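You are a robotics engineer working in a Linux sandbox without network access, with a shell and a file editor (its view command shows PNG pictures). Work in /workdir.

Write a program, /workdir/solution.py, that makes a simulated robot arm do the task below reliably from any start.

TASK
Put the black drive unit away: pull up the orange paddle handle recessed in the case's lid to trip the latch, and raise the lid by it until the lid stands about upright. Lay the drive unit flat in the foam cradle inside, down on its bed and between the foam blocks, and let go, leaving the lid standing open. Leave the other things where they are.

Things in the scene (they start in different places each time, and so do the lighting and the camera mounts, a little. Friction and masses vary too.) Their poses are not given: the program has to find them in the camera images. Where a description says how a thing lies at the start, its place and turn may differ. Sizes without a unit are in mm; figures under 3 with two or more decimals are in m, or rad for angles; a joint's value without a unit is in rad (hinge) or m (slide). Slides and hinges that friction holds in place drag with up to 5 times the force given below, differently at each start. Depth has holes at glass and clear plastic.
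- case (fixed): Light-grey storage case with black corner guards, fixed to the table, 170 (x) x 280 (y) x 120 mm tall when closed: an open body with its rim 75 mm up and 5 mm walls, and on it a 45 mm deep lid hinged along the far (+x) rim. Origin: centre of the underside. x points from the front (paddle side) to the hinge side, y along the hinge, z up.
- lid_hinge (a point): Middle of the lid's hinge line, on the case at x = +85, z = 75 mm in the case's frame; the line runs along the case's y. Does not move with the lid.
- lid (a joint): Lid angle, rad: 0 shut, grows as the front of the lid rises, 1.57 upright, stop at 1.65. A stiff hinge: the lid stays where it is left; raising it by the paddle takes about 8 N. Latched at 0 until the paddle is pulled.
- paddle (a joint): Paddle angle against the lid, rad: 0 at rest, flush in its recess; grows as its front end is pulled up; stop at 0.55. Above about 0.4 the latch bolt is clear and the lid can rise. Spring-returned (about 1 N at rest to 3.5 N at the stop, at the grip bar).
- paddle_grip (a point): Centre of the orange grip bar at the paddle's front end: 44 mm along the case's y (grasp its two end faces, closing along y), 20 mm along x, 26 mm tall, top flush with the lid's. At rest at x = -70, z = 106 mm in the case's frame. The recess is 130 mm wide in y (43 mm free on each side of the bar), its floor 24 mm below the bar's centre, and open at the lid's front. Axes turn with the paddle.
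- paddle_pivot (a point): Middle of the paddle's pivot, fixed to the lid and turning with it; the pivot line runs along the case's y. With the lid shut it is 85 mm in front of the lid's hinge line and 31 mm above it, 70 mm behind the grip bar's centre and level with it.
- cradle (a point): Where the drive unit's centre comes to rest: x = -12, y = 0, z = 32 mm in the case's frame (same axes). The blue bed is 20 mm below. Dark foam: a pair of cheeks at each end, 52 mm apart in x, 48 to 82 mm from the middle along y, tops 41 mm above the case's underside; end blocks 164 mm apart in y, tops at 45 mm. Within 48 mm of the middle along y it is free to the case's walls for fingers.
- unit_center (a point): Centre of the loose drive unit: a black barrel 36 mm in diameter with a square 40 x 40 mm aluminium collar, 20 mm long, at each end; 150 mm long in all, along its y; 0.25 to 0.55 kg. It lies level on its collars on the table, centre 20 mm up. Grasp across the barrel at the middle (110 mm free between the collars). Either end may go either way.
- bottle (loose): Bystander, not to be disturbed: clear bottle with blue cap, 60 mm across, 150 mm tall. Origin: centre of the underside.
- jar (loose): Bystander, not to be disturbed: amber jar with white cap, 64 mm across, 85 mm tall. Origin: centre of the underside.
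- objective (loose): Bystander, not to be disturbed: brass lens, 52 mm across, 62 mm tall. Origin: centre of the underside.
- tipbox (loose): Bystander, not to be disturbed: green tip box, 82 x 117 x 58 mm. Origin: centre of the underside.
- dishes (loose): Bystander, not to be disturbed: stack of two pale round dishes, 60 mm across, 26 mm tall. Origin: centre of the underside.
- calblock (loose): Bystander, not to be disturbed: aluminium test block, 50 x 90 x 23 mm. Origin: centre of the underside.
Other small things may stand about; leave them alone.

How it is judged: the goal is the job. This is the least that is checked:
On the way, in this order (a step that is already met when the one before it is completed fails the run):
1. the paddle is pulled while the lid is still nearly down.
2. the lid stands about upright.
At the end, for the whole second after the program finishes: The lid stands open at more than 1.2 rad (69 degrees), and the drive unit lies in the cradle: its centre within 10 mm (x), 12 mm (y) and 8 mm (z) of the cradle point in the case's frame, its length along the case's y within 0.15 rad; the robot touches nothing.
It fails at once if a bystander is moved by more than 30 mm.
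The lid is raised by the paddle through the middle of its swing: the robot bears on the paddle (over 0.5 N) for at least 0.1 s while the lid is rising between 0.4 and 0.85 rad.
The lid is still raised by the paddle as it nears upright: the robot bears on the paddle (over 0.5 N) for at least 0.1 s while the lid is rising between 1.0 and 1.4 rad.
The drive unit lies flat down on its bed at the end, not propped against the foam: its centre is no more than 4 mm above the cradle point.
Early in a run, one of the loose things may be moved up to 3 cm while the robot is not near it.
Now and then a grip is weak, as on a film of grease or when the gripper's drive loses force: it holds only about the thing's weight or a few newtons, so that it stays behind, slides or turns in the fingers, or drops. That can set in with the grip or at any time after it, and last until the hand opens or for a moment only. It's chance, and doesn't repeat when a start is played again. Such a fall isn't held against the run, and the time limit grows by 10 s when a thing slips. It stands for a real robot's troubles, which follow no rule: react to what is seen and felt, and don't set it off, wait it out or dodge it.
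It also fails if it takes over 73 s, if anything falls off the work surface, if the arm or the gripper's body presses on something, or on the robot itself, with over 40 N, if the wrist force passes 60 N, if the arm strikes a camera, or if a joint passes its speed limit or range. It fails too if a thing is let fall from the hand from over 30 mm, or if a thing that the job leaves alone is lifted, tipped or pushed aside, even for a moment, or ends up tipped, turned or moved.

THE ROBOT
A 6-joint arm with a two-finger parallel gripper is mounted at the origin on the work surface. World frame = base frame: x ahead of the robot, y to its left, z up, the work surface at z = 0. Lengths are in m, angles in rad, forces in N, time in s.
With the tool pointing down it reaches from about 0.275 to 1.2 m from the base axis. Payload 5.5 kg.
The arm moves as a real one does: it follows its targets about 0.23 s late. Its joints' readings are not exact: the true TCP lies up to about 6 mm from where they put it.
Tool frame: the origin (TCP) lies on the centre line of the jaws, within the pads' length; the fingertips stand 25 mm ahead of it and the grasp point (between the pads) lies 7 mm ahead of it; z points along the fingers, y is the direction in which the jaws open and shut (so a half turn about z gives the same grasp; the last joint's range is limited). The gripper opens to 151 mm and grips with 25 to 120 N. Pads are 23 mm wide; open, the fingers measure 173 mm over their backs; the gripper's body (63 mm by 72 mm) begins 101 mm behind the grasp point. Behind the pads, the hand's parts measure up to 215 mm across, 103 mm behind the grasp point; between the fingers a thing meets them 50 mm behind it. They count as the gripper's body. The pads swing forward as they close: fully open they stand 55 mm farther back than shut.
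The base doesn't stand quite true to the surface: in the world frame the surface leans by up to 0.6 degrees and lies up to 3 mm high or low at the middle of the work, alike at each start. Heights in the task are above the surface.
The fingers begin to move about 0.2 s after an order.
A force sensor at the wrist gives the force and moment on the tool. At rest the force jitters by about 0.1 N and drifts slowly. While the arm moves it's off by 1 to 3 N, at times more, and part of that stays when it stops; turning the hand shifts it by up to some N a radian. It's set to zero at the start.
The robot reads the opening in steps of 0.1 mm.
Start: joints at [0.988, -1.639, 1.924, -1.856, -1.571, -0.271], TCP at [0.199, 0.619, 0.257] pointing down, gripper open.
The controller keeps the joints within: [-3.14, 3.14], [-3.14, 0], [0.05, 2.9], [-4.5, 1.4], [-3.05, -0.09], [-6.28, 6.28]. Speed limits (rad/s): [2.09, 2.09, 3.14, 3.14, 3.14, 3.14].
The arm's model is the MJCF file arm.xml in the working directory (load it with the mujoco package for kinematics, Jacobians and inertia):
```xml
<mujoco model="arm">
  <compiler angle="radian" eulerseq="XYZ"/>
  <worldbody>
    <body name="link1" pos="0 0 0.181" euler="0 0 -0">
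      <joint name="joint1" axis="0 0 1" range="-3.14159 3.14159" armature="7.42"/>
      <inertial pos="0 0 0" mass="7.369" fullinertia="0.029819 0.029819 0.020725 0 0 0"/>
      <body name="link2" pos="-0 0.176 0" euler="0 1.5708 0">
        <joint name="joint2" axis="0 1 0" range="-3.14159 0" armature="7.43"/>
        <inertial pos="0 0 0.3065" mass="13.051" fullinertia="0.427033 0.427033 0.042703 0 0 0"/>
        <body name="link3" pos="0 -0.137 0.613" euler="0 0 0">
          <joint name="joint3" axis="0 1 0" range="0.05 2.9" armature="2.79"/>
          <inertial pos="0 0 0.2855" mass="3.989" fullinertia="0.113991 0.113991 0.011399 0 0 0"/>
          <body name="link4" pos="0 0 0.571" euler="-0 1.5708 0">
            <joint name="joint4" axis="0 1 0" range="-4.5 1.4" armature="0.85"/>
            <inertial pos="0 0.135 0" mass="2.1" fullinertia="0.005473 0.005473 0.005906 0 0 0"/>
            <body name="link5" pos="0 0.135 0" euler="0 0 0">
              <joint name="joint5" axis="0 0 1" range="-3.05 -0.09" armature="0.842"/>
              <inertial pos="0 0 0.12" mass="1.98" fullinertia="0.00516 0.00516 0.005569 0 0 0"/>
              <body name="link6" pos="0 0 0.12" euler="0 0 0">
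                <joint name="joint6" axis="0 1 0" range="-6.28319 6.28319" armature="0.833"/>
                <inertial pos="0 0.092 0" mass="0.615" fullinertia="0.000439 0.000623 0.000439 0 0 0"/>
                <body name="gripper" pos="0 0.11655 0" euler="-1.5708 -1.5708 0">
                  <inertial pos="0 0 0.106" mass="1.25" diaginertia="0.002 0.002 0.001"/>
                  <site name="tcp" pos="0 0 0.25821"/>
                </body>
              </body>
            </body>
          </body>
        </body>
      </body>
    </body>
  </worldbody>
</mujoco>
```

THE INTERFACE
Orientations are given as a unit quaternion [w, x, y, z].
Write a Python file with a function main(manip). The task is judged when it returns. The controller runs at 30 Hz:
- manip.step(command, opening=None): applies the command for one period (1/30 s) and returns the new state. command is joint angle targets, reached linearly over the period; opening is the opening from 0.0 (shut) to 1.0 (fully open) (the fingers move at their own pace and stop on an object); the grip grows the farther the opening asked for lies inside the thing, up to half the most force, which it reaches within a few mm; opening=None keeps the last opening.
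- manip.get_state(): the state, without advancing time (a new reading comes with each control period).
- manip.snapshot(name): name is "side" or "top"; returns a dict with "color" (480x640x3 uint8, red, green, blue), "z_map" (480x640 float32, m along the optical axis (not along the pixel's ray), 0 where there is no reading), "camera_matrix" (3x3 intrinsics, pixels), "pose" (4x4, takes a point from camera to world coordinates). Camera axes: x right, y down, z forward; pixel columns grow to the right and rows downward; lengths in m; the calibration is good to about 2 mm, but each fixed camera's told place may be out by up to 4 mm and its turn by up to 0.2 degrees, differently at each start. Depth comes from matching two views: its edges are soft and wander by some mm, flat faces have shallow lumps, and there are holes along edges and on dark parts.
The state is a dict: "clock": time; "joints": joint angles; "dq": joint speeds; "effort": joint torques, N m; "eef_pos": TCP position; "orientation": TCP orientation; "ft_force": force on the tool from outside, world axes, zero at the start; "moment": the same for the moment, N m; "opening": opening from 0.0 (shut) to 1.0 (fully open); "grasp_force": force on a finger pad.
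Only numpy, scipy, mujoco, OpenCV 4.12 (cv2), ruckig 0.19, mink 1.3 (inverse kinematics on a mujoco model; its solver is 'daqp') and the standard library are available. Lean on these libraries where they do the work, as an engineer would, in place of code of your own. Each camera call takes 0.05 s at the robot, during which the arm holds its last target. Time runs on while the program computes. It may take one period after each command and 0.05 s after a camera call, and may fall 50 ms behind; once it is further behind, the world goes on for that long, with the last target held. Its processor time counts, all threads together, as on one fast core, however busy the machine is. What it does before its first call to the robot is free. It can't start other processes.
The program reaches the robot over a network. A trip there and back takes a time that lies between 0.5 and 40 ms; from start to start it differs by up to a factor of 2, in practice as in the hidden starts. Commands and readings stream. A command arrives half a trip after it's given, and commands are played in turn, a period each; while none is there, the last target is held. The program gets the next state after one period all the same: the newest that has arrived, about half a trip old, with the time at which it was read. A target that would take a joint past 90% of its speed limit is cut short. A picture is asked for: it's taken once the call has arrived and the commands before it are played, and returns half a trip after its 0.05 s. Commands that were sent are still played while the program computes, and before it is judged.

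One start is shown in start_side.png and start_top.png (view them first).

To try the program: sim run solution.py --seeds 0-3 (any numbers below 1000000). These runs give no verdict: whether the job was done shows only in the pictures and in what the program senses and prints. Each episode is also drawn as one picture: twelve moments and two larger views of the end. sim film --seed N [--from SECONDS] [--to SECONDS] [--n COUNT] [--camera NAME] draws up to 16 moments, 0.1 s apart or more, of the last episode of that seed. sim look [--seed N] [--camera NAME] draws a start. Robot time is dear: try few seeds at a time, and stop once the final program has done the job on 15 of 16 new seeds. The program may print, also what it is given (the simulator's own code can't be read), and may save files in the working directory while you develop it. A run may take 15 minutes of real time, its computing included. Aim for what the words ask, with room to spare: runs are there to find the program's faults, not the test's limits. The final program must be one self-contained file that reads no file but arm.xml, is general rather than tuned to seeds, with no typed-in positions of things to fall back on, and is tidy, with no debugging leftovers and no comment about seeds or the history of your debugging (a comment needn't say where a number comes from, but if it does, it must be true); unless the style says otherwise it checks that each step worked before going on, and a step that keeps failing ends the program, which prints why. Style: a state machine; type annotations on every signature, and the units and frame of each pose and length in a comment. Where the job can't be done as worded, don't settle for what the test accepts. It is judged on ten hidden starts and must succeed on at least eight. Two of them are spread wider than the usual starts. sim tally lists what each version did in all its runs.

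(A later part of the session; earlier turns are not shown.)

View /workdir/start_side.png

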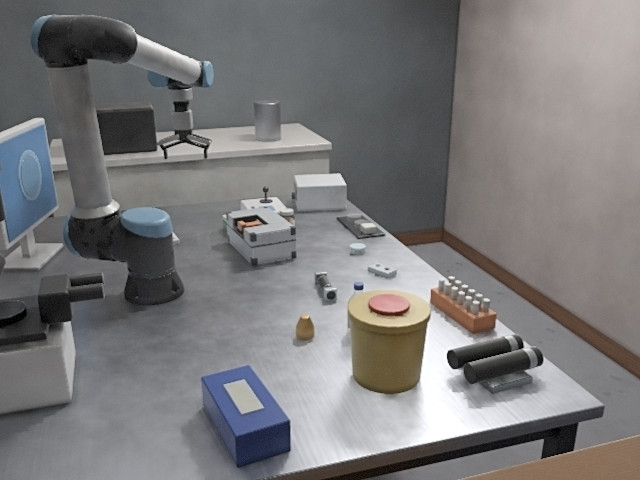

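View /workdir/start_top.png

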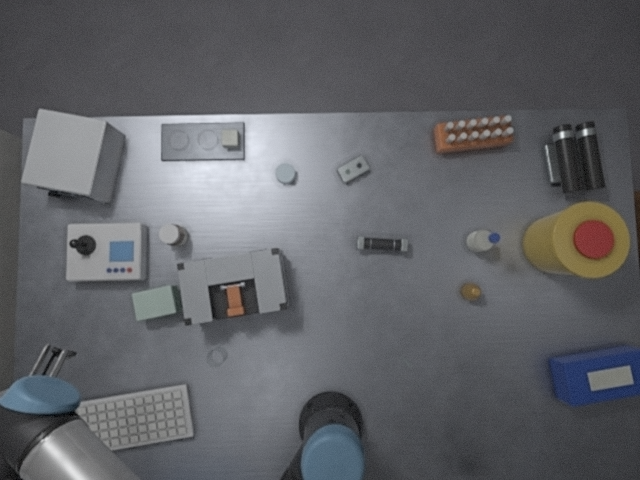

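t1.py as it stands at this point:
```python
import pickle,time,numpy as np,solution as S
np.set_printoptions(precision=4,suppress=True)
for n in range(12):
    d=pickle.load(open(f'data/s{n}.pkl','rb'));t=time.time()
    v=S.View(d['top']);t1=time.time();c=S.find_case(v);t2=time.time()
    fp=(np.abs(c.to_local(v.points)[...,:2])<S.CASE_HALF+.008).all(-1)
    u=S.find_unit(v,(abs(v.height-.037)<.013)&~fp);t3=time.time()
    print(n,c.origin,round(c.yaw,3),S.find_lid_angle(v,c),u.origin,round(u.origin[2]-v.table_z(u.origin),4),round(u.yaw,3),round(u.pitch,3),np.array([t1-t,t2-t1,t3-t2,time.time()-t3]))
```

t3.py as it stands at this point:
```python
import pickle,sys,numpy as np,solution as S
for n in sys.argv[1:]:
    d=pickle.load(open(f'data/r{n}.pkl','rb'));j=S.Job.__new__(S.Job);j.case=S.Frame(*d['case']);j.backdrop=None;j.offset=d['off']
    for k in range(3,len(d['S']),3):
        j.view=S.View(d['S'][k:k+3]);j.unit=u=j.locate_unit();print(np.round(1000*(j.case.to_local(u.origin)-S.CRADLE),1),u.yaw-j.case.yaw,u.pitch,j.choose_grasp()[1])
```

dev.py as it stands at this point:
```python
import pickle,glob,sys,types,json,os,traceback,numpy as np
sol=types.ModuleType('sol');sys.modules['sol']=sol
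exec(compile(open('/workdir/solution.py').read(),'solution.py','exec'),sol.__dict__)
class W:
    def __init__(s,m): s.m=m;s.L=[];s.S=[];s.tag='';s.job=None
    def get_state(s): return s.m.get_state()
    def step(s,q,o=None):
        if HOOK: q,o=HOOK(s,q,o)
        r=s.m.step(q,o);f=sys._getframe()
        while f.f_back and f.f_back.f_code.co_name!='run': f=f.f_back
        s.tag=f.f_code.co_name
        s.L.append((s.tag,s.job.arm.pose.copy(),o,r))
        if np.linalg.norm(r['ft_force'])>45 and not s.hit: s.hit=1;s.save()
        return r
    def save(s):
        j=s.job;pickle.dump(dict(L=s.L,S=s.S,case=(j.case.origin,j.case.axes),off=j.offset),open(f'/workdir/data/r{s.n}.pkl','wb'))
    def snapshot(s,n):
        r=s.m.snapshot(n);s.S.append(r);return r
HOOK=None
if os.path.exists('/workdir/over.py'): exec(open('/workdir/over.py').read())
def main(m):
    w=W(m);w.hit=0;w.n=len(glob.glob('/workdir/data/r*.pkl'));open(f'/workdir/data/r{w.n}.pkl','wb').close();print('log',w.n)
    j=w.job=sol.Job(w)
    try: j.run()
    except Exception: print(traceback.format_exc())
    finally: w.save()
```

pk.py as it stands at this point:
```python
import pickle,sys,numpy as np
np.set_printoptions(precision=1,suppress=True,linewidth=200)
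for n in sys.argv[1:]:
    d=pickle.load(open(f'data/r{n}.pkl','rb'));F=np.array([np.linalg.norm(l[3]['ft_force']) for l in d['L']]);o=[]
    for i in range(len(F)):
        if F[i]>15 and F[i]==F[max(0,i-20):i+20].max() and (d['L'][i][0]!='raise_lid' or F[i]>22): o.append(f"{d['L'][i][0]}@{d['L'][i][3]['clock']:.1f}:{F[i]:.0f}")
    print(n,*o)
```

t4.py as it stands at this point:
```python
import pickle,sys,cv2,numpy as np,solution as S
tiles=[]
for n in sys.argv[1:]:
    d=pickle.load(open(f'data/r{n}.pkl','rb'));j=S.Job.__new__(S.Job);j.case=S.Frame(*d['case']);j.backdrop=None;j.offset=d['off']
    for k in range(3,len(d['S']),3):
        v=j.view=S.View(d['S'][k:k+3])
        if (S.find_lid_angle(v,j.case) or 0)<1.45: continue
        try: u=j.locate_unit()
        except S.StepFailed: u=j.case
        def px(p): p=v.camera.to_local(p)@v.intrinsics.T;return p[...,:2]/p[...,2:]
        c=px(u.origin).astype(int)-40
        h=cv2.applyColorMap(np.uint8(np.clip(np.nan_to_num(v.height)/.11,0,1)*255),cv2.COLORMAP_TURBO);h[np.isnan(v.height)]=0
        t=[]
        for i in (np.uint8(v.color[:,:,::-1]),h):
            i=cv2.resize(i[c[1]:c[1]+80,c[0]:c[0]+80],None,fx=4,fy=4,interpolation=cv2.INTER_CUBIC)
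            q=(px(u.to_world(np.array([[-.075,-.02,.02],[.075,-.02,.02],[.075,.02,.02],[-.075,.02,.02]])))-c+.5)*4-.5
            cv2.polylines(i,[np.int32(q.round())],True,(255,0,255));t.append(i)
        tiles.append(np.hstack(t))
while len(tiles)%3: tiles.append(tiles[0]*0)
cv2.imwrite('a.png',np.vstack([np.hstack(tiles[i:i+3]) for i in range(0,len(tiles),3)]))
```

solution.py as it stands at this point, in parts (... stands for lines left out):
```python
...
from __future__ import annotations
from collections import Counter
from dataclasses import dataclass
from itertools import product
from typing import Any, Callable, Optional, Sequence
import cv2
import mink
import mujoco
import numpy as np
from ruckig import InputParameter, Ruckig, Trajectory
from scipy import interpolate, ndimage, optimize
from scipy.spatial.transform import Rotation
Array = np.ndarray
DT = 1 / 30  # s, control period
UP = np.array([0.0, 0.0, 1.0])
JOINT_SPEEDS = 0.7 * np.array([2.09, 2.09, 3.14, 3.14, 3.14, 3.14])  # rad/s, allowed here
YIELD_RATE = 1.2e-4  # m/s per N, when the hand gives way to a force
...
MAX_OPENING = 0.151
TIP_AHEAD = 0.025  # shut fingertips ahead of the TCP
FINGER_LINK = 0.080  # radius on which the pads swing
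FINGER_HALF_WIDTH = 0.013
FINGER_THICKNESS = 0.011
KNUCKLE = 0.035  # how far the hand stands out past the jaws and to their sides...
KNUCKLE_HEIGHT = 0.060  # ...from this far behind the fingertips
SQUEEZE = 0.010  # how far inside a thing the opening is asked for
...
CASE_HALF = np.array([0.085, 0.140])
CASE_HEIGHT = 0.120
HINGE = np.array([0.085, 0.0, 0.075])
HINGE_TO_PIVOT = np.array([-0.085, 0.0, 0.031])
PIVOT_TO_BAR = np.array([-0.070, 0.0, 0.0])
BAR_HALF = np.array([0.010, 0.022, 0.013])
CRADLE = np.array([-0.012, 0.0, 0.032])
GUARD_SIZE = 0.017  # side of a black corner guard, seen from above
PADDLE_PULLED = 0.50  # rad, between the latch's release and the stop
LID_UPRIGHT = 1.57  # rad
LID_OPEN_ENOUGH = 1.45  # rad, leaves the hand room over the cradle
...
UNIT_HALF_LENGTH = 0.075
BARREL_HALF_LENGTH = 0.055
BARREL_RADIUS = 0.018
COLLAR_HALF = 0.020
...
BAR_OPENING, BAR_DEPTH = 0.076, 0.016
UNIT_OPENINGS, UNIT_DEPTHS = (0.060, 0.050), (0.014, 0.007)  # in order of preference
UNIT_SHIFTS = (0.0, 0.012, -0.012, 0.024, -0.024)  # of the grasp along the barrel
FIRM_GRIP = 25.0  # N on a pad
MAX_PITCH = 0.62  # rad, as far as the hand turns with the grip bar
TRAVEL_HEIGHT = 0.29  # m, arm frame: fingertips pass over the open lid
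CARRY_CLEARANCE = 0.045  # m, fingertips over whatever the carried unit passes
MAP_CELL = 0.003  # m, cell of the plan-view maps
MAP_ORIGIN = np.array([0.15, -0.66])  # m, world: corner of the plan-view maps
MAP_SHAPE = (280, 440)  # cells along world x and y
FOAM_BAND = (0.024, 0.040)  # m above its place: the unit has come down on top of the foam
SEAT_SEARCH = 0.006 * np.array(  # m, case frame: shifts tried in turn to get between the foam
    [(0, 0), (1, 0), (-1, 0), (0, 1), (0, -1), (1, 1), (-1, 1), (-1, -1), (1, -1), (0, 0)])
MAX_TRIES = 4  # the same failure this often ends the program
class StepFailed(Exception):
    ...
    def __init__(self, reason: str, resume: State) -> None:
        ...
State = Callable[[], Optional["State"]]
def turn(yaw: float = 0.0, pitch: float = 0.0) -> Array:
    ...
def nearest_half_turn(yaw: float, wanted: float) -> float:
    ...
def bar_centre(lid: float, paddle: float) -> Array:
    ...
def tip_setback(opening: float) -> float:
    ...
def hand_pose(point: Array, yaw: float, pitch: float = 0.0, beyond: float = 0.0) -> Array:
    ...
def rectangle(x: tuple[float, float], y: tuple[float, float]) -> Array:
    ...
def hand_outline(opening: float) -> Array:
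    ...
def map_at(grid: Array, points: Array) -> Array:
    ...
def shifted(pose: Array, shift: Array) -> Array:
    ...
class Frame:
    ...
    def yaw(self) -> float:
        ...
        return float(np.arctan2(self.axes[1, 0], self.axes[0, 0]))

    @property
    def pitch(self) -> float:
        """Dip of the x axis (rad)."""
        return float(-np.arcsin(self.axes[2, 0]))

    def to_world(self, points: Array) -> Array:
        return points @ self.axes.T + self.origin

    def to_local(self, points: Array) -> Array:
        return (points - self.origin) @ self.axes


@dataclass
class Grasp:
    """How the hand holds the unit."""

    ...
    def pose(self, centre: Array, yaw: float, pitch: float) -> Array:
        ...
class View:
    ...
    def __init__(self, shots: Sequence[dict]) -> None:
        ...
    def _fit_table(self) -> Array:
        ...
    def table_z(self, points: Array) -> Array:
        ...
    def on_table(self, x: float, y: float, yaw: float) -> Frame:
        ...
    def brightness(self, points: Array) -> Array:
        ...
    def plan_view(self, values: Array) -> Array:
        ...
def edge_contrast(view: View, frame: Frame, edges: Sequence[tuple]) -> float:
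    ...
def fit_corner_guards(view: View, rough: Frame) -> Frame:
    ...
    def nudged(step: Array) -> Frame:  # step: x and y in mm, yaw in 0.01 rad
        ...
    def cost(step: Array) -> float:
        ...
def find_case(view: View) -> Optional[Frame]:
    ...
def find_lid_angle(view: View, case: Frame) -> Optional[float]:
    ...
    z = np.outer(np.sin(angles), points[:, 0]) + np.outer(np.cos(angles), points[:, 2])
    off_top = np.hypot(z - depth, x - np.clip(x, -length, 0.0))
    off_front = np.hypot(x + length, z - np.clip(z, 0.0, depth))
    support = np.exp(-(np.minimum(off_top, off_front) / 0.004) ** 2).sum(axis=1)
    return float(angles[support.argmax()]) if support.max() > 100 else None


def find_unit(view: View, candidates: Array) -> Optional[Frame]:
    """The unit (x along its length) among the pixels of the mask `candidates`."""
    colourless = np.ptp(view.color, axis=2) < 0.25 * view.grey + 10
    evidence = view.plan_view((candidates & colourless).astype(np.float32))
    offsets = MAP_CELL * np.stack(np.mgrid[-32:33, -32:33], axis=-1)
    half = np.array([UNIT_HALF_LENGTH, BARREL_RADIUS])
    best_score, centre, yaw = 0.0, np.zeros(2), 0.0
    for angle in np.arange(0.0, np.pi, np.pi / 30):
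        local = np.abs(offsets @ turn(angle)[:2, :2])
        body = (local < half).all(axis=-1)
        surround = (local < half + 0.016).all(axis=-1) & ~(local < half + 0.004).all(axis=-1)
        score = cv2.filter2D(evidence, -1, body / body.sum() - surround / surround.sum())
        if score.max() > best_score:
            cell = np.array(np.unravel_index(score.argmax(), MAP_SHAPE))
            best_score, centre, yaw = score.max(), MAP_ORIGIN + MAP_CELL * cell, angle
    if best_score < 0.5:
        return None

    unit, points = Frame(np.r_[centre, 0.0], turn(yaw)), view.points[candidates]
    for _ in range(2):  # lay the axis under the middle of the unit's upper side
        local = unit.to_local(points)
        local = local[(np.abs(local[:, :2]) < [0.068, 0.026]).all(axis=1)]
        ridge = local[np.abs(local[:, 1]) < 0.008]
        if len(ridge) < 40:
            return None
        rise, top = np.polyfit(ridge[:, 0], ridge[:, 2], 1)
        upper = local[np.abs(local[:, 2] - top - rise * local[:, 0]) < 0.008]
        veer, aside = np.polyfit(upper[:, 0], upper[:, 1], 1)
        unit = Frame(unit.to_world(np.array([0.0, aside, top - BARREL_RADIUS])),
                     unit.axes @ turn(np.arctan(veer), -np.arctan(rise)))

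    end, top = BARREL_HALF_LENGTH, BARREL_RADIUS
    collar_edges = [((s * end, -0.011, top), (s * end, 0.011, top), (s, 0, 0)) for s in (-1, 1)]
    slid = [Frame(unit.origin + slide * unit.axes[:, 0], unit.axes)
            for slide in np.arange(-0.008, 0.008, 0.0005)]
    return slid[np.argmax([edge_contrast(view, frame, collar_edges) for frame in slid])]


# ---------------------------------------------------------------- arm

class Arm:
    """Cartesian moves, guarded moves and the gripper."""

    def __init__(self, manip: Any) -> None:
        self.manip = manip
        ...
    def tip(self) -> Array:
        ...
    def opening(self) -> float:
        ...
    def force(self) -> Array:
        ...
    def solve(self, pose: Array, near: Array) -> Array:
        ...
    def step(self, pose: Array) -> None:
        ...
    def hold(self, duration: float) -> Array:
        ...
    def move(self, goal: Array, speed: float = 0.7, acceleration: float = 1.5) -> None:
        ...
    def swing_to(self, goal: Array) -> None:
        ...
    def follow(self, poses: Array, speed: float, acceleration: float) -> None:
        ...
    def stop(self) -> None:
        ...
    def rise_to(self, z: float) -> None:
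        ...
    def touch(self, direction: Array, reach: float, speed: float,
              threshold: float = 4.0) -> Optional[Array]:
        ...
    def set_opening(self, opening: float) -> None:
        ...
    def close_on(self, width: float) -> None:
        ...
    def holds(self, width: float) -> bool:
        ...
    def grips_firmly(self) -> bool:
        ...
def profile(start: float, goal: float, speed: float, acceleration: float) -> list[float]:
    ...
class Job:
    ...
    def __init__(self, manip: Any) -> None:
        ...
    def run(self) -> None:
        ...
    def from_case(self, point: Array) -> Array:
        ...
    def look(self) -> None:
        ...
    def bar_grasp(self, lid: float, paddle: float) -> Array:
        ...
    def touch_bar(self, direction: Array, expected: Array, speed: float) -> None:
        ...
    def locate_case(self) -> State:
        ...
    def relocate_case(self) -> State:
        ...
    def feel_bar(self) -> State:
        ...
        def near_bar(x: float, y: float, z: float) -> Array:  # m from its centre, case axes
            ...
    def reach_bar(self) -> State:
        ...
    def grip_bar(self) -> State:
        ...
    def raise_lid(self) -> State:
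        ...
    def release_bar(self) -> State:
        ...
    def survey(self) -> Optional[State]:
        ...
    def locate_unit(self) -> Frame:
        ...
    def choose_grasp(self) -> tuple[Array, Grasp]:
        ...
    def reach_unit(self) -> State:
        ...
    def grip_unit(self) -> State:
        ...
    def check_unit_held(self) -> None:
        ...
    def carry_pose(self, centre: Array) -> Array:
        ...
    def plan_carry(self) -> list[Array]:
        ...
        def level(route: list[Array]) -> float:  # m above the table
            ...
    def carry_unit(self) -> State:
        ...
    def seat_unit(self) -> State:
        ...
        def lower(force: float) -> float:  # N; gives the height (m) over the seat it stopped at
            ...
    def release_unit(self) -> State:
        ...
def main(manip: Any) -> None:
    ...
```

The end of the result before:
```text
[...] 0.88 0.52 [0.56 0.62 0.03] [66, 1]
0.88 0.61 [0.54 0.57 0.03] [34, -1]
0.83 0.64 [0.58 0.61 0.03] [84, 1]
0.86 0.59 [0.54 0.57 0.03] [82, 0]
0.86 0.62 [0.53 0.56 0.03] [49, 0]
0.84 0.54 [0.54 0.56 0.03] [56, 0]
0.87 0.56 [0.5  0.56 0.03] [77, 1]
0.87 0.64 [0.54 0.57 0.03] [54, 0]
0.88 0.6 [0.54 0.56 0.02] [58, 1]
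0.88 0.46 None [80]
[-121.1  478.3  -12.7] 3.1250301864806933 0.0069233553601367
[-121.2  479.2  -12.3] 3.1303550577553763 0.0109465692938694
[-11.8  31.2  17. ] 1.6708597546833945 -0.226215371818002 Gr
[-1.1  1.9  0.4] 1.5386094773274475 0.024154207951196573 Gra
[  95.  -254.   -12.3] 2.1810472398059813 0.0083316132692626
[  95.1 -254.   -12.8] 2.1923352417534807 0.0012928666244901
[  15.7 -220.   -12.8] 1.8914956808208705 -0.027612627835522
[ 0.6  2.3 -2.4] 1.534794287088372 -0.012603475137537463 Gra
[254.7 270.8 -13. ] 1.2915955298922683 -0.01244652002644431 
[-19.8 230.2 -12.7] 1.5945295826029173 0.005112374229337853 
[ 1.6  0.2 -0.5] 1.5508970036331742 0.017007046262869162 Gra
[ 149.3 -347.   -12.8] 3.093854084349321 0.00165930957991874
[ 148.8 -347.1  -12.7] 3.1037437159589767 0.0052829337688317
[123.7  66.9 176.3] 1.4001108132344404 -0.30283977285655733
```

```bash
cd /workdir; python - <<'E'
s=open('solution.py').read()
a=s.index('def find_unit');b=s.index('# ---------------------------------------------------------------- arm')
s=s[:a]+'''def match_unit_outline(evidence: Array) -> Optional[Frame]:
    """Level world frame at z = 0 on the patch of a 0/1 plan-view map most like the unit."""
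    offsets = MAP_CELL * np.stack(np.mgrid[-32:33, -32:33], axis=-1)
    half = np.array([UNIT_HALF_LENGTH, BARREL_RADIUS])
    best, best_score = None, 0.45
    for yaw in np.arange(0.0, np.pi, np.pi / 30):
        local = np.abs(offsets @ turn(yaw)[:2, :2])
        body = (local < half).all(axis=-1)
        surround = (local < half + 0.016).all(axis=-1) & ~(local < half + 0.004).all(axis=-1)
        score = cv2.filter2D(evidence, -1, body / body.sum() - surround / surround.sum())
        if score.max() > best_score:
            cell = np.array(np.unravel_index(score.argmax(), MAP_SHAPE))
            best = Frame(np.r_[MAP_ORIGIN + MAP_CELL * cell, 0.0], turn(yaw))
            best_score = score.max()
    return best


def fit_unit(view: View, points: Array, unit: Frame) -> Optional[Frame]:
    """Refine a rough frame on world points (m); None unless it has collars round a dark barrel."""
    for _ in range(2):  # lay the axis under the middle of the unit's upper side
        local = unit.to_local(points)
        local = local[(np.abs(local[:, :2]) < [0.068, 0.026]).all(axis=1)]
        ridge = local[np.abs(local[:, 1]) < 0.008]
        if len(ridge) < 40:
            return None
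        rise, top = np.polyfit(ridge[:, 0], ridge[:, 2], 1)
        upper = local[np.abs(local[:, 2] - top - rise * local[:, 0]) < 0.008]
        if len(upper) < 40:
            return None
        veer, aside = np.polyfit(upper[:, 0], upper[:, 1], 1)
        unit = Frame(unit.to_world(np.array([0.0, aside, top - BARREL_RADIUS])),
                     unit.axes @ turn(np.arctan(veer), -np.arctan(rise)))

    end, top = BARREL_HALF_LENGTH, BARREL_RADIUS
    collar_edges = [((s * end, -0.011, top), (s * end, 0.011, top), (s, 0, 0)) for s in (-1, 1)]
    slid = [Frame(unit.origin + slide * unit.axes[:, 0], unit.axes)
            for slide in np.arange(-0.012, 0.012, 0.0005)]
    contrasts = [edge_contrast(view, frame, collar_edges) for frame in slid]
    return slid[np.argmax(contrasts)] if max(contrasts) > 8 else None


def find_unit(view: View, candidates: Array) -> Optional[Frame]:
    """The unit's world frame (x along its length) among the pixels of the mask `candidates`."""
    for _ in range(3):
        rough = match_unit_outline(view.plan_view(candidates.astype(np.float32)))
        if rough is None:
            return None
        unit = fit_unit(view, view.points[candidates], rough)
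        if unit is not None:
            return unit
        rejected = np.abs(rough.to_local(view.points)[..., :2]) < [UNIT_HALF_LENGTH, 0.03]
        candidates = candidates & ~rejected.all(axis=-1)
    return None


'''+s[b:]
s=s.replace('''    def to_world(self, points: Array) -> Array:
''','''    def to_world(self, points: Array) -> Array:
        """Points (m) of this frame in the world frame."""
''').replace('''    def to_local(self, points: Array) -> Array:
''','''    def to_local(self, points: Array) -> Array:
        """World points (m) in this frame."""
''')
open('solution.py','w').write(s)
E
python t1.py | cut -c1-80; python t3.py 7 8 9 | cut -c1-60; awk 'length>100' solution.py; sed -n '1,100p;325,760p' solution.py
```

```text
0 [ 0.5005  0.2415 -0.0013] -0.292 0.0 [ 0.4906 -0.1104  0.0181] 0.0191 0.831 0.
1 [ 0.5846 -0.1551 -0.0006] 0.271 0.0 [0.5965 0.2145 0.0193] 0.0193 -0.049 -0.01
2 [ 0.5724 -0.1836  0.0024] 0.051 0.0 [0.5726 0.1783 0.0198] 0.019 2.325 0.002 [
3 [ 0.5082  0.1946 -0.0014] -0.246 0.0 [ 0.6195 -0.1181  0.0177] 0.0187 0.068 0.
4 [ 0.4687  0.2712 -0.0034] -0.256 0.0 [ 0.5633 -0.1039  0.0153] 0.0183 2.515 0.
5 [ 0.4929 -0.2282  0.0044] -0.132 0.0 [0.5157 0.2485 0.0224] 0.0189 2.637 -0.00
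6 [0.4556 0.2295 0.003 ] -0.073 0.0 [ 0.4921 -0.063   0.0231] 0.0186 1.912 0.028
7 [0.4774 0.1882 0.0013] 0.17 0.0 [ 0.5876 -0.0507  0.0201] 0.0188 2.352 0.016 [
8 [ 0.5626 -0.2377 -0.0013] -0.163 0.005 [0.5229 0.2638 0.0172] 0.0199 2.983 0.0
9 [ 0.4288 -0.2514  0.0021] 0.164 0.0 [0.6053 0.0481 0.0199] 0.0192 1.463 -0.021
10 [ 0.5286  0.1269 -0.0033] -0.214 0.0 [ 0.5823 -0.2207  0.0159] 0.0195 2.892 -
11 [ 0.4843  0.2566 -0.0004] -0.282 0.0 [ 0.3805 -0.205   0.0209] 0.0191 -0.069 
[-121.1  478.3  -12.7] 3.1250301864806933 0.0069233553601367
[-121.2  479.2  -12.3] 3.1303550577553763 0.0109465692938694
[-11.8  31.2  17. ] 1.6708597546833945 -0.226215371818002 Gr
[-1.   2.   0.4] 1.5429458803498057 0.02898534704551432 Gras
[  95.  -254.   -12.3] 2.1810472398059813 0.0083316132692626
[  95.1 -254.   -12.8] 2.1923352417534807 0.0012928666244901
[  15.7 -220.   -12.8] 1.8914956808208705 -0.027612627835522
[ 0.6  2.3 -2.4] 1.534794287088372 -0.012603475137537463 Gra
[254.7 270.8 -13. ] 1.2915955298922683 -0.01244652002644431 
[-19.8 230.2 -12.7] 1.5945295826029173 0.005112374229337853 
[ 1.6  0.2 -0.5] 1.5508970036331742 0.017007046262869162 Gra
"""Open the case by its paddle and lay the drive unit in the cradle.

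A state machine; the states are the methods of Job. The top camera finds the case and the
unit. Three touches on the paddle's grip bar then measure how far the arm's idea of the
world lies from the camera's, and that offset is applied to everything the camera sees.

Units are m, rad, N and s throughout. Frames:
  world  the base frame, as the camera reports it
  arm    the base frame, as the joint readings report it (world + the touched offset)
  case   origin under the case's centre, x toward the hinge, y along it, z up
A hand pose is [x, y, z, yaw, pitch] in the arm frame: the place of the shut fingertips, the
heading of the hand's x axis (the jaws close across it), and its turn about the closing
axis (0 points down, positive swings the fingers toward -x).
"""
from __future__ import annotations

from collections import Counter
from dataclasses import dataclass
from itertools import product
from typing import Any, Callable, Optional, Sequence

import cv2
import mink
import mujoco
import numpy as np
from ruckig import InputParameter, Ruckig, Trajectory
from scipy import interpolate, ndimage, optimize
from scipy.spatial.transform import Rotation

Array = np.ndarray
DT = 1 / 30  # s, control period
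UP = np.array([0.0, 0.0, 1.0])
JOINT_SPEEDS = 0.7 * np.array([2.09, 2.09, 3.14, 3.14, 3.14, 3.14])  # rad/s, allowed here
YIELD_RATE = 1.2e-4  # m/s per N, when the hand gives way to a force

# Hand: lengths in m, tool frame.
MAX_OPENING = 0.151
TIP_AHEAD = 0.025  # shut fingertips ahead of the TCP
FINGER_LINK = 0.080  # radius on which the pads swing
FINGER_HALF_WIDTH = 0.013
FINGER_THICKNESS = 0.011
KNUCKLE = 0.035  # how far the hand stands out past the jaws and to their sides...
KNUCKLE_HEIGHT = 0.060  # ...from this far behind the fingertips
SQUEEZE = 0.010  # how far inside a thing the opening is asked for

# Case: lengths in m, case frame, lid shut.
CASE_HALF = np.array([0.085, 0.140])
CASE_HEIGHT = 0.120
HINGE = np.array([0.085, 0.0, 0.075])
HINGE_TO_PIVOT = np.array([-0.085, 0.0, 0.031])
PIVOT_TO_BAR = np.array([-0.070, 0.0, 0.0])
BAR_HALF = np.array([0.010, 0.022, 0.013])
CRADLE = np.array([-0.012, 0.0, 0.032])
GUARD_SIZE = 0.017  # side of a black corner guard, seen from above
PADDLE_PULLED = 0.50  # rad, between the latch's release and the stop
LID_UPRIGHT = 1.57  # rad
LID_OPEN_ENOUGH = 1.45  # rad, leaves the hand room over the cradle

# Drive unit: lengths in m, in its own frame.
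UNIT_HALF_LENGTH = 0.075
BARREL_HALF_LENGTH = 0.055
BARREL_RADIUS = 0.018
COLLAR_HALF = 0.020

# Grasps: lengths in m. A depth is how far the fingertips reach past the thing's centre.
BAR_OPENING, BAR_DEPTH = 0.076, 0.016
UNIT_OPENINGS, UNIT_DEPTHS = (0.060, 0.050), (0.014, 0.007)  # in order of preference
UNIT_SHIFTS = (0.0, 0.012, -0.012, 0.024, -0.024)  # of the grasp along the barrel
FIRM_GRIP = 25.0  # N on a pad
MAX_PITCH = 0.62  # rad, as far as the hand turns with the grip bar

TRAVEL_HEIGHT = 0.29  # m, arm frame: fingertips pass over the open lid
CARRY_CLEARANCE = 0.045  # m, fingertips over whatever the carried unit passes
MAP_CELL = 0.003  # m, cell of the plan-view maps
MAP_ORIGIN = np.array([0.15, -0.66])  # m, world: corner of the plan-view maps
MAP_SHAPE = (280, 440)  # cells along world x and y
FOAM_BAND = (0.024, 0.040)  # m above its place: the unit has come down on top of the foam
SEAT_SEARCH = 0.006 * np.array(  # m, case frame: shifts tried in turn to get between the foam
    [(0, 0), (1, 0), (-1, 0), (0, 1), (0, -1), (1, 1), (-1, 1), (-1, -1), (1, -1), (0, 0)])
MAX_TRIES = 4  # the same failure this often ends the program


class StepFailed(Exception):
    """A state's check failed; `resume` is the state to go on with."""

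    def __init__(self, reason: str, resume: State) -> None:
        super().__init__(reason)
        self.resume = resume


State = Callable[[], Optional["State"]]


# ---------------------------------------------------------------- geometry

def turn(yaw: float = 0.0, pitch: float = 0.0) -> Array:
    """Rotation matrix: `yaw` about z, then `pitch` about the new y (rad)."""
    return Rotation.from_euler("ZY", [yaw, pitch]).as_matrix()


    """Refine a rough frame on world points (m); None unless it has collars round a dark barrel."""
    for _ in range(2):  # lay the axis under the middle of the unit's upper side
        local = unit.to_local(points)
        local = local[(np.abs(local[:, :2]) < [0.068, 0.026]).all(axis=1)]
        ridge = local[np.abs(local[:, 1]) < 0.008]
        if len(ridge) < 40:
            return None
        rise, top = np.polyfit(ridge[:, 0], ridge[:, 2], 1)
        upper = local[np.abs(local[:, 2] - top - rise * local[:, 0]) < 0.008]
        if len(upper) < 40:
            return None
        veer, aside = np.polyfit(upper[:, 0], upper[:, 1], 1)
        unit = Frame(unit.to_world(np.array([0.0, aside, top - BARREL_RADIUS])),
                     unit.axes @ turn(np.arctan(veer), -np.arctan(rise)))

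    end, top = BARREL_HALF_LENGTH, BARREL_RADIUS
    collar_edges = [((s * end, -0.011, top), (s * end, 0.011, top), (s, 0, 0)) for s in (-1, 1)]
    slid = [Frame(unit.origin + slide * unit.axes[:, 0], unit.axes)
            for slide in np.arange(-0.012, 0.012, 0.0005)]
    contrasts = [edge_contrast(view, frame, collar_edges) for frame in slid]
    return slid[np.argmax(contrasts)] if max(contrasts) > 8 else None


def find_unit(view: View, candidates: Array) -> Optional[Frame]:
    """The unit's world frame (x along its length) among the pixels of the mask `candidates`."""
    for _ in range(3):
        rough = match_unit_outline(view.plan_view(candidates.astype(np.float32)))
        if rough is None:
            return None
        unit = fit_unit(view, view.points[candidates], rough)
        if unit is not None:
            return unit
        rejected = np.abs(rough.to_local(view.points)[..., :2]) < [UNIT_HALF_LENGTH, 0.03]
        candidates = candidates & ~rejected.all(axis=-1)
    return None


# ---------------------------------------------------------------- arm

class Arm:
    """Cartesian moves, guarded moves and the gripper."""

    def __init__(self, manip: Any) -> None:
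        self.manip = manip
        self.kinematics = mink.Configuration(mujoco.MjModel.from_xml_path("arm.xml"))
        self.task = mink.FrameTask("tcp", "site", position_cost=1.0, orientation_cost=0.5)
        self.state = manip.get_state()
        self.joints = np.array(self.state["joints"])  # rad, commanded
        heading = Rotation.from_quat(np.roll(self.state["orientation"], -1)).as_matrix()[:, 0]
        self.pose = np.r_[self.tip, np.arctan2(heading[1], heading[0]), 0.0]  # commanded
        self.previous_pose = self.pose
        self.asked_opening = self.opening  # m
        self.watch: Optional[Callable[[], None]] = None  # a check made every period

    @property
    def tip(self) -> Array:
        """Measured place of the shut fingertips (m, arm frame)."""
        tool = Rotation.from_quat(np.roll(self.state["orientation"], -1))
        return self.state["eef_pos"] + tool.apply(TIP_AHEAD * UP)

    @property
    def opening(self) -> float:
        """Measured gap between the pads (m)."""
        return self.state["opening"] * MAX_OPENING

    @property
    def force(self) -> Array:
        """Force on the tool (N, arm frame)."""
        return np.array(self.state["ft_force"])

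    def solve(self, pose: Array, near: Array) -> Array:
        """Joint angles (rad) for a hand pose, starting from the close-by angles `near`."""
        tool = turn(*pose[3:]) @ np.diag([1.0, -1.0, -1.0])
        self.task.set_target(mink.SE3.from_rotation_and_translation(
            mink.SO3.from_matrix(tool), pose[:3] - TIP_AHEAD * tool[:, 2]))
        self.kinematics.update(near)
        for _ in range(2):
            velocity = mink.solve_ik(self.kinematics, [self.task], DT, "daqp", damping=1e-8)
            self.kinematics.integrate_inplace(velocity, DT)
        return self.kinematics.q

    def step(self, pose: Array) -> None:
        """Command a hand pose for one period."""
        self.previous_pose, self.pose = self.pose, pose.copy()
        self.joints = self.solve(pose, self.joints)
        self.state = self.manip.step(self.joints, self.asked_opening / MAX_OPENING)
        if self.watch:
            self.watch()

    def hold(self, duration: float) -> Array:
        """Stand still for `duration` (s); gives the force (N, arm frame) toward its end."""
        forces = []
        for _ in range(round(duration / DT)):
            self.step(self.pose)
            forces.append(self.force)
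        return np.mean(forces[-3:], axis=0)

    def move(self, goal: Array, speed: float = 0.7, acceleration: float = 1.5) -> None:
        """Straight move to a hand pose (limits in m/s and m/s^2). The arm arrives a bit later."""
        self.follow(np.linspace(self.pose, goal, 13), speed, acceleration)

    def swing_to(self, goal: Array) -> None:
        """Move to a hand pose on an arc round the base, which a straight move may pass too near."""
        poses = np.linspace(self.pose, goal, 13)
        ends = poses[[0, -1], 0] + 1j * poses[[0, -1], 1]
        arc = np.linspace(*np.abs(ends), len(poses)) * np.exp(
            1j * np.linspace(*np.angle(ends), len(poses)))
        self.follow(np.c_[arc.real, arc.imag, poses[:, 2:]], speed=0.8, acceleration=1.5)

    def follow(self, poses: Array, speed: float, acceleration: float) -> None:
        """Run through evenly spaced hand poses within m/s, m/s^2 and the joints' speeds."""
        joints = [self.joints]
        for pose in poses[1:]:
            joints.append(self.solve(pose, joints[-1]))
        joint_time = (len(poses) - 1) * np.abs(np.diff(joints, axis=0) / JOINT_SPEEDS).max()  # s
        length = np.linalg.norm(np.diff(poses[:, :3], axis=0), axis=1).sum()  # m
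        top_rate = 1 / max(length / speed, joint_time, 1e-3)
        top_gain = 1 / max(length / acceleration, joint_time * 0.35, 1e-3)
        path = interpolate.CubicSpline(np.linspace(0.0, 1.0, len(poses)), poses)
        for share in profile(0.0, 1.0, top_rate, top_gain):
            self.step(path(share))

    def stop(self) -> None:
        """Brake from whatever speed was last commanded."""
        change = self.pose - self.previous_pose
        periods = int(np.linalg.norm(change[:3]) / (2.0 * DT ** 2))  # at 2 m/s^2
        for share in np.linspace(1.0, 0.0, periods + 2)[1:]:
            self.step(self.pose + share * change)

    def rise_to(self, z: float) -> None:
        """Move straight up until the shut fingertips are at `z` (m, arm frame) or higher."""
        self.move(shifted(self.pose, max(z - self.pose[2], 0.0) * UP))

    def touch(self, direction: Array, reach: float, speed: float,
              threshold: float = 4.0) -> Optional[Array]:
        """Creep along `direction` (arm frame) at `speed` (m/s) for up to `reach` (m).

        On meeting `threshold` (N) it backs off and gives the fingertips' place at the contact.
        """
        start, tare = self.pose, self.hold(0.4)
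        for travel in np.arange(0.0, reach + 0.25 * speed, speed * DT):
            self.step(shifted(start, min(travel, reach) * direction))
            if (tare - self.force) @ direction > threshold:
                contact = self.tip
                self.step(np.r_[contact - 0.002 * direction, start[3:]])
                return contact
        return None

    def set_opening(self, opening: float) -> None:
        """Ask for an opening (m) and wait until the fingers have reached it or stopped."""
        self.asked_opening = opening
        self.hold(0.3)
        for _ in range(round(1.5 / DT)):
            before = self.opening
            self.hold(2 * DT)
            if abs(self.opening - before) < 0.0003:
                return

    def close_on(self, width: float) -> None:
        """Close gently on a thing `width` (m) wide, letting it push the hand into line."""
        tare, firm = self.hold(0.2), width - SQUEEZE
        settled = 0.0  # s since the fingers were given their last order
        for _ in range(round(3.5 / DT)):
            force = self.force - tare
            if np.linalg.norm(force) < 10:
                self.asked_opening = max(self.asked_opening - 0.028 * DT, firm)
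            self.step(shifted(self.pose, YIELD_RATE * force * DT))
            settled += DT if self.asked_opening == firm else 0.0
            if settled > 0.3:
                return

    def holds(self, width: float) -> bool:
        """Whether the fingers are held apart by something about `width` (m) wide."""
        return abs(self.opening - width) < 0.005

    def grips_firmly(self) -> bool:
        return self.state["grasp_force"] > FIRM_GRIP


def profile(start: float, goal: float, speed: float, acceleration: float) -> list[float]:
    """A jerk-limited run of one coordinate from rest to rest, one value per control period."""
    request, path = InputParameter(1), Trajectory(1)
    request.current_position, request.target_position = [start], [goal]
    request.max_velocity, request.max_acceleration = [speed], [acceleration]
    request.max_jerk = [10 * acceleration]
    Ruckig(1).calculate(request, path)
    times = np.minimum(np.arange(DT, path.duration + DT, DT), path.duration)
    return [path.at_time(t)[0][0] for t in times]


# ---------------------------------------------------------------- the job

class Job:
    """The states. Each returns the next one (None when done) or raises StepFailed."""

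    case: Frame
    unit: Frame
    grasp: Grasp
    view: View  # the latest picture
    obstacles: Array  # m above the table, plan-view map without the unit

    def __init__(self, manip: Any) -> None:
        self.arm = Arm(manip)
        self.lookout = np.r_[self.arm.pose[:2], TRAVEL_HEIGHT, 0.0, 0.0]  # out of the picture
        self.offset = np.zeros(3)  # m, arm frame minus world frame
        self.lid = 0.0  # rad, as last seen
        self.backdrop: Optional[Array] = None  # m, per-pixel heights without the unit

    def run(self) -> None:
        state: Optional[State] = self.locate_case
        failures: Counter = Counter()
        while state is not None:
            name = state.__name__
            print(f"{self.arm.state['clock']:5.1f} s  {name}")
            try:
                state = state()
            except StepFailed as failure:
                failures[str(failure)] += 1
                print(f"         {name} failed: {failure}")
                if failures[str(failure)] >= MAX_TRIES:
                    print(f"Giving up in {name}: {failure}")
                    return
                state = failure.resume
        print("Done: the unit lies in the cradle and the lid stands open.")

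    # -- helpers

    def from_case(self, point: Array) -> Array:
        """A point of the case frame in the arm frame (m)."""
        return self.case.to_world(point) + self.offset

    def look(self) -> None:
        self.view = View([self.arm.manip.snapshot("top") for _ in range(3)])

    def bar_grasp(self, lid: float, paddle: float) -> Array:
        """Hand pose that holds the grip bar at these joint angles (rad)."""
        return hand_pose(self.from_case(bar_centre(lid, paddle)), self.case.yaw,
                         min(lid + paddle, MAX_PITCH), BAR_DEPTH + tip_setback(2 * BAR_HALF[1]))

    def touch_bar(self, direction: Array, expected: Array, speed: float) -> None:
        """Touch the bar and correct the offset along `direction` by the miss of `expected`."""
        contact = self.arm.touch(direction, 0.032, speed)
        if contact is None:
            self.arm.rise_to(TRAVEL_HEIGHT)
            raise StepFailed("the fingers did not meet the grip bar", self.relocate_case)
        self.offset += ((contact - expected) @ direction) * direction

    # -- opening the case

    def locate_case(self) -> State:
        self.look()
        case = find_case(self.view)
        if case is None:
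            raise StepFailed("no shut case in the picture", self.locate_case)
        self.case, self.offset = case, np.zeros(3)
        return self.feel_bar

    def relocate_case(self) -> State:
        self.arm.swing_to(self.lookout)
        self.arm.hold(0.3)
        return self.locate_case

    def feel_bar(self) -> State:
        """Touch the bar's top, front and one end, and finish with the fingers around it."""
        arm, yaw, bar = self.arm, self.case.yaw, bar_centre(0.0, 0.0)
        ahead, left, up = self.case.axes.T
        gap = 0.015  # m, start of a touch: allows for the camera's and the arm's errors

        def near_bar(x: float, y: float, z: float) -> Array:  # m from its centre, case axes
            return hand_pose(self.from_case(bar + [x, y, z]), yaw)

        arm.asked_opening = 0.020
        top = BAR_HALF[2] - tip_setback(arm.asked_opening)
        arm.swing_to(np.r_[near_bar(0, 0, 0)[:2], arm.pose[2], yaw, 0.0])
        arm.move(near_bar(0, 0, top + 0.012))
        self.touch_bar(-up, near_bar(0, 0, top)[:3], 0.008)

        front = -BAR_HALF[0] - FINGER_HALF_WIDTH
        arm.move(near_bar(front - gap, 0, top + 0.008))
        arm.move(near_bar(front - gap, 0, -0.004))
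        self.touch_bar(ahead, near_bar(front, 0, 0)[:3], 0.014)

        arm.move(near_bar(front - 0.004, 0, -0.004))
        arm.set_opening(BAR_OPENING)
        arm.move(self.bar_grasp(0.0, 0.0), speed=0.1)
        self.touch_bar(left, near_bar(0, arm.opening / 2 - BAR_HALF[1], 0)[:3], 0.014)
        print(f"         arm minus camera: {np.round(1000 * self.offset, 1)} mm")
        return self.grip_bar

    def reach_bar(self) -> State:
        """Come back to the bar wherever the lid was left."""
        grasp = self.bar_grasp(self.lid, 0.0)
        near = hand_pose(grasp[:3], *grasp[3:], beyond=-0.045)
        self.arm.asked_opening = BAR_OPENING
        self.arm.swing_to(np.r_[near[:2], TRAVEL_HEIGHT, near[3:]])
        self.arm.move(near)
        self.arm.move(grasp, speed=0.06)
        return self.grip_bar

    def grip_bar(self) -> State:
        self.arm.move(self.bar_grasp(self.lid, 0.0), speed=0.1)
        self.arm.asked_opening = 2 * BAR_HALF[1] + 0.016
        self.arm.close_on(2 * BAR_HALF[1])
        if not self.arm.holds(2 * BAR_HALF[1]):
            raise StepFailed("the fingers did not close on the grip bar", self.release_bar)
        if not self.arm.grips_firmly():
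            self.arm.set_opening(BAR_OPENING)
            raise StepFailed("the grip on the bar is weak", self.grip_bar)
        return self.raise_lid

    def raise_lid(self) -> State:
        """Pull the paddle, then swing the lid, yielding to forces across the arc.

        The hand turns with the bar until the latch is tripped and the lid is ajar. Turning
        all the way is out of the arm's reach, so for the rest the bar twists between the pads.
        """
        arm, hinge, along = self.arm, self.from_case(HINGE), self.case.axes[:, 1]
        angles = [(self.lid, paddle) for paddle in profile(0.0, PADDLE_PULLED, 0.40, 1.0)]
        angles += [(lid, PADDLE_PULLED) for lid in profile(self.lid, LID_UPRIGHT, 0.34, 0.6)]
        tare = arm.hold(0.1)
        given = (arm.pose - self.bar_grasp(self.lid, 0.0))[:3]  # m, arm frame: yielded so far
        for lid, paddle in angles + angles[-1:] * 10:
            force = arm.force - tare
            if not arm.holds(2 * BAR_HALF[1]):
                raise StepFailed("the grip bar slipped from the fingers", self.release_bar)
            if np.linalg.norm(force) > 45:
                raise StepFailed("the lid resists too hard", self.release_bar)
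            centre = hinge if lid > self.lid else self.from_case(
                HINGE + turn(pitch=lid) @ HINGE_TO_PIVOT)
            held = arm.tip + (BAR_DEPTH + tip_setback(arm.opening)) * turn(*arm.pose[3:])[:, 2]
            tangent = np.cross(along, held - centre)
            tangent /= np.linalg.norm(tangent)
            across = force - (force @ tangent) * tangent
            given += YIELD_RATE * across * DT
            lead = YIELD_RATE * across * 0.1  # makes up for 0.1 s of the arm's lag
            arm.step(shifted(self.bar_grasp(lid, paddle), given + lead))
        return self.release_bar

    def release_bar(self) -> State:
        arm = self.arm
        arm.step(np.r_[arm.tip, arm.pose[3:]])
        arm.set_opening(BAR_OPENING)
        return self.survey

    # -- stowing the unit

    def survey(self) -> Optional[State]:
        """Clear the camera's view, see how lid and unit stand, and choose what is left to do."""
        self.arm.rise_to(TRAVEL_HEIGHT)
        self.arm.swing_to(self.lookout)
        self.arm.hold(0.1)
        self.look()
        lid = find_lid_angle(self.view, self.case)
        if lid is None:
            raise StepFailed("the lid cannot be made out", self.survey)
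        self.lid = lid
        print(f"         lid at {lid:.2f} rad")
        if lid < LID_OPEN_ENOUGH:
            self.backdrop = None
            raise StepFailed("the lid is not upright", self.reach_bar)

        handled = self.backdrop is not None
        self.unit = self.locate_unit()
        miss = self.case.to_local(self.unit.origin) - CRADLE
        askew = np.arccos(min(abs(self.unit.axes[:, 0] @ self.case.axes[:, 1]), 1.0))
        print(f"         unit {np.round(1000 * miss, 1)} mm and {askew:.2f} rad from its place")
        if (np.abs(miss[:2]) < [0.010, 0.012]).all() and miss[2] < 0.003 and askew < 0.12:
            return None
        if handled:
            raise StepFailed("the unit does not lie in the cradle", self.reach_unit)
        return self.reach_unit

    def locate_unit(self) -> Frame:
        """Find the unit: first by its height on the table, later by what has changed since."""
        view = self.view
        if self.backdrop is None:
            in_case = np.abs(self.case.to_local(view.points)[..., :2]) < CASE_HALF + 0.008
            candidates = (np.abs(view.height - 0.037) < 0.013) & ~in_case.all(axis=-1)
        else:
            candidates = view.height > self.backdrop + 0.012
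        unit = find_unit(view, candidates)
        if unit is None:
            raise StepFailed("the drive unit cannot be found", self.survey)
        if self.backdrop is None:
            own = np.abs(unit.to_local(view.points)) < [UNIT_HALF_LENGTH + 0.01, 0.03, 0.04]
            heights = np.where(own.all(axis=-1), 0.0, np.nan_to_num(view.height))
            self.backdrop = np.where(np.isnan(view.height),
                                     ndimage.maximum_filter(heights, size=5), heights)
            self.obstacles = view.plan_view(ndimage.median_filter(heights, size=3) - 0.003)
        return unit

    def choose_grasp(self) -> tuple[Array, Grasp]:
        """The most preferred grasp (hand pose and how it holds) that has room, else the freest."""
        unit = self.unit
        yaw = nearest_half_turn(unit.yaw, self.case.yaw + np.pi / 2)
        slope = unit.pitch * np.cos(yaw - unit.yaw)
        pitch = float(np.clip(slope, -0.7, 0.7)) if abs(slope) > 0.08 else 0.0
        axes, options, rooms = turn(yaw, pitch), [], []
        for depth, opening, shift in product(UNIT_DEPTHS, UNIT_OPENINGS, UNIT_SHIFTS):
            grasp = Grasp(opening, depth + tip_setback(2 * BARREL_RADIUS), shift)
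            pose = grasp.pose(unit.origin + self.offset, yaw, pitch)
            hand = np.vstack([hand_outline(opening), hand_outline(2 * BARREL_RADIUS)])
            hand = pose[:3] - self.offset + hand @ axes.T
            options.append((pose, grasp))
            rooms.append(min(hand[:, 2] - self.view.table_z(hand) - map_at(self.obstacles, hand)))
        return options[np.argmax(np.minimum(rooms, 0.0))]

    def reach_unit(self) -> State:
        arm = self.arm
        goal, self.grasp = self.choose_grasp()
        stand_off = self.grasp.beyond + BARREL_RADIUS
        near = hand_pose(goal[:3], *goal[3:], beyond=-stand_off)
        arm.asked_opening = self.grasp.opening
        arm.swing_to(np.r_[near[:2], TRAVEL_HEIGHT, near[3:]])
        arm.move(near)
        contact = arm.touch((goal - near)[:3] / stand_off, stand_off, 0.012)
        if contact is not None:
            self.grasp.beyond -= float(np.linalg.norm((arm.pose - goal)[:3]))
        if self.grasp.beyond < 0.005:
            raise StepFailed("the fingers met something above the barrel's middle", self.survey)
        return self.grip_unit

    def grip_unit(self) -> State:
        """Close on the barrel and lift it clear of the ground to feel its weight."""
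        arm = self.arm
        empty = arm.hold(0.1)
        arm.close_on(2 * BARREL_RADIUS)
        if not arm.holds(2 * BARREL_RADIUS):
            raise StepFailed("the fingers did not close on the barrel", self.release_unit)
        if not arm.grips_firmly():
            arm.set_opening(self.grasp.opening)
            raise StepFailed("the grip on the barrel is weak", self.grip_unit)
        arm.move(shifted(arm.pose, 0.020 * UP), speed=0.06)
        weight = (empty - arm.hold(0.5))[2]
        if not arm.holds(2 * BARREL_RADIUS):
            raise StepFailed("the unit stayed behind", self.release_unit)
```

```bash
cd /workdir; python - <<'E'
s=open('solution.py').read()
s=s.replace("np.linalg.norm(force) > 45:","np.linalg.norm(force) > 50:")
s=s.replace('''    def grips_firmly(self) -> bool:
''','''    def grips_firmly(self) -> bool:
        """Whether the pads press as hard as a sound grip does."""
''')
s=s.replace("0.0]  # commanded\n","0.0]  # as commanded\n")
s=s.replace("    case: Frame\n    unit: Frame\n","    case: Frame  # in the world frame\n    unit: Frame  # in the world frame, as last seen\n")
s=s.replace("# out of the picture","# hand pose, out of view")
s=s.replace('''along `direction` by the miss of `expected`."""''','''along `direction` (arm frame).

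        `expected` is where the fingertips should meet it (m, arm frame); `speed` is in m/s.
        """''')
s=s.replace('''            centre = hinge if lid > self.lid else self.from_case(
                HINGE + turn(pitch=lid) @ HINGE_TO_PIVOT)
''','''            centre = hinge if lid > self.lid else pivot
''').replace('''        arm, hinge, along = self.arm, self.from_case(HINGE), self.case.axes[:, 1]
''','''        arm, along = self.arm, self.case.axes[:, 1]
        hinge = self.from_case(HINGE)  # m, arm frame, as is the pivot
        pivot = self.from_case(HINGE + turn(pitch=self.lid) @ HINGE_TO_PIVOT)
''')
open('solution.py','w').write(s)
E
cat >> over.py <<'E'
if 'tilt' in MODE:
    _c=sol.Job.choose_grasp
    def cg(self):
        p,g=_c(self)
        if 'cg' not in st: st['cg']=1;p=g.pose(self.unit.origin+self.offset+[0,0,.003],p[3],MODE['tilt'])
        return p,g
    sol.Job.choose_grasp=cg
E
r(){ echo "$2" > mode.json; sim run dev.py --seeds $1-$1 | grep -v -E "^1 run|printed|locate_case|release|drawn"; }
r 11 '{"tilt":0.25}'; r 12 '{"open":[["carry_unit",2.55,0.5,44]]}'; python pk.py 11 12; python t4.py 11 12
```

View /workdir/a.png

```text
seed 11: ran (47.74 s, 0.4 s of it while the program computed)
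  peaks (forces smoothed over 0.04 s; joint_speed as a share of its limit): {'wrist_N': 29.02, 'joint_speed': 0.69}
    log 11
      0.0 s  feel_bar
             arm minus camera: [ 4.5 -1.4 -4.6] mm
     11.1 s  grip_bar
     13.0 s  raise_lid
     21.1 s  survey
             lid at 1.66 rad
             unit [  24.8 -451.8  -13.1] mm and 1.36 rad from its place
     23.2 s  reach_unit
     30.0 s  grip_unit
     33.0 s  carry_unit
     36.6 s  seat_unit
             borne 2.0 mm over its place
     43.5 s  survey
             lid at 1.67 rad
             unit [ 1.5 -1.3 -1.3] mm and 0.01 rad from its place
    Done: the unit lies in the cradle and the lid stands open.
seed 12: ran (41.8 s, 0.39 s of it while the program computed)
  peaks (forces smoothed over 0.04 s; joint_speed as a share of its limit): {'wrist_N': 17.46, 'joint_speed': 0.69}
    log 12
      0.0 s  feel_bar
             arm minus camera: [-1.6 -3.6 -6.7] mm
     11.2 s  grip_bar
     13.0 s  raise_lid
     21.1 s  survey
             lid at 1.67 rad
             unit [-190.6  201.1  -13.7] mm and 1.39 rad from its place
     23.8 s  reach_unit
     30.9 s  grip_unit
     33.9 s  carry_unit
             carry_unit failed: the unit slipped from the fingers
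     37.1 s  survey
             lid at 1.68 rad
             unit [4.7 3.2 0.1] mm and 0.02 rad from its place
    Done: the unit lies in the cradle and the lid stands open.
11 feel_bar@7.9:16 grip_bar@11.1:25 grip_unit@31.6:21 seat_unit@42.9:33
12 feel_bar@8.3:17 grip_bar@11.2:17 grip_unit@32.4:19
```

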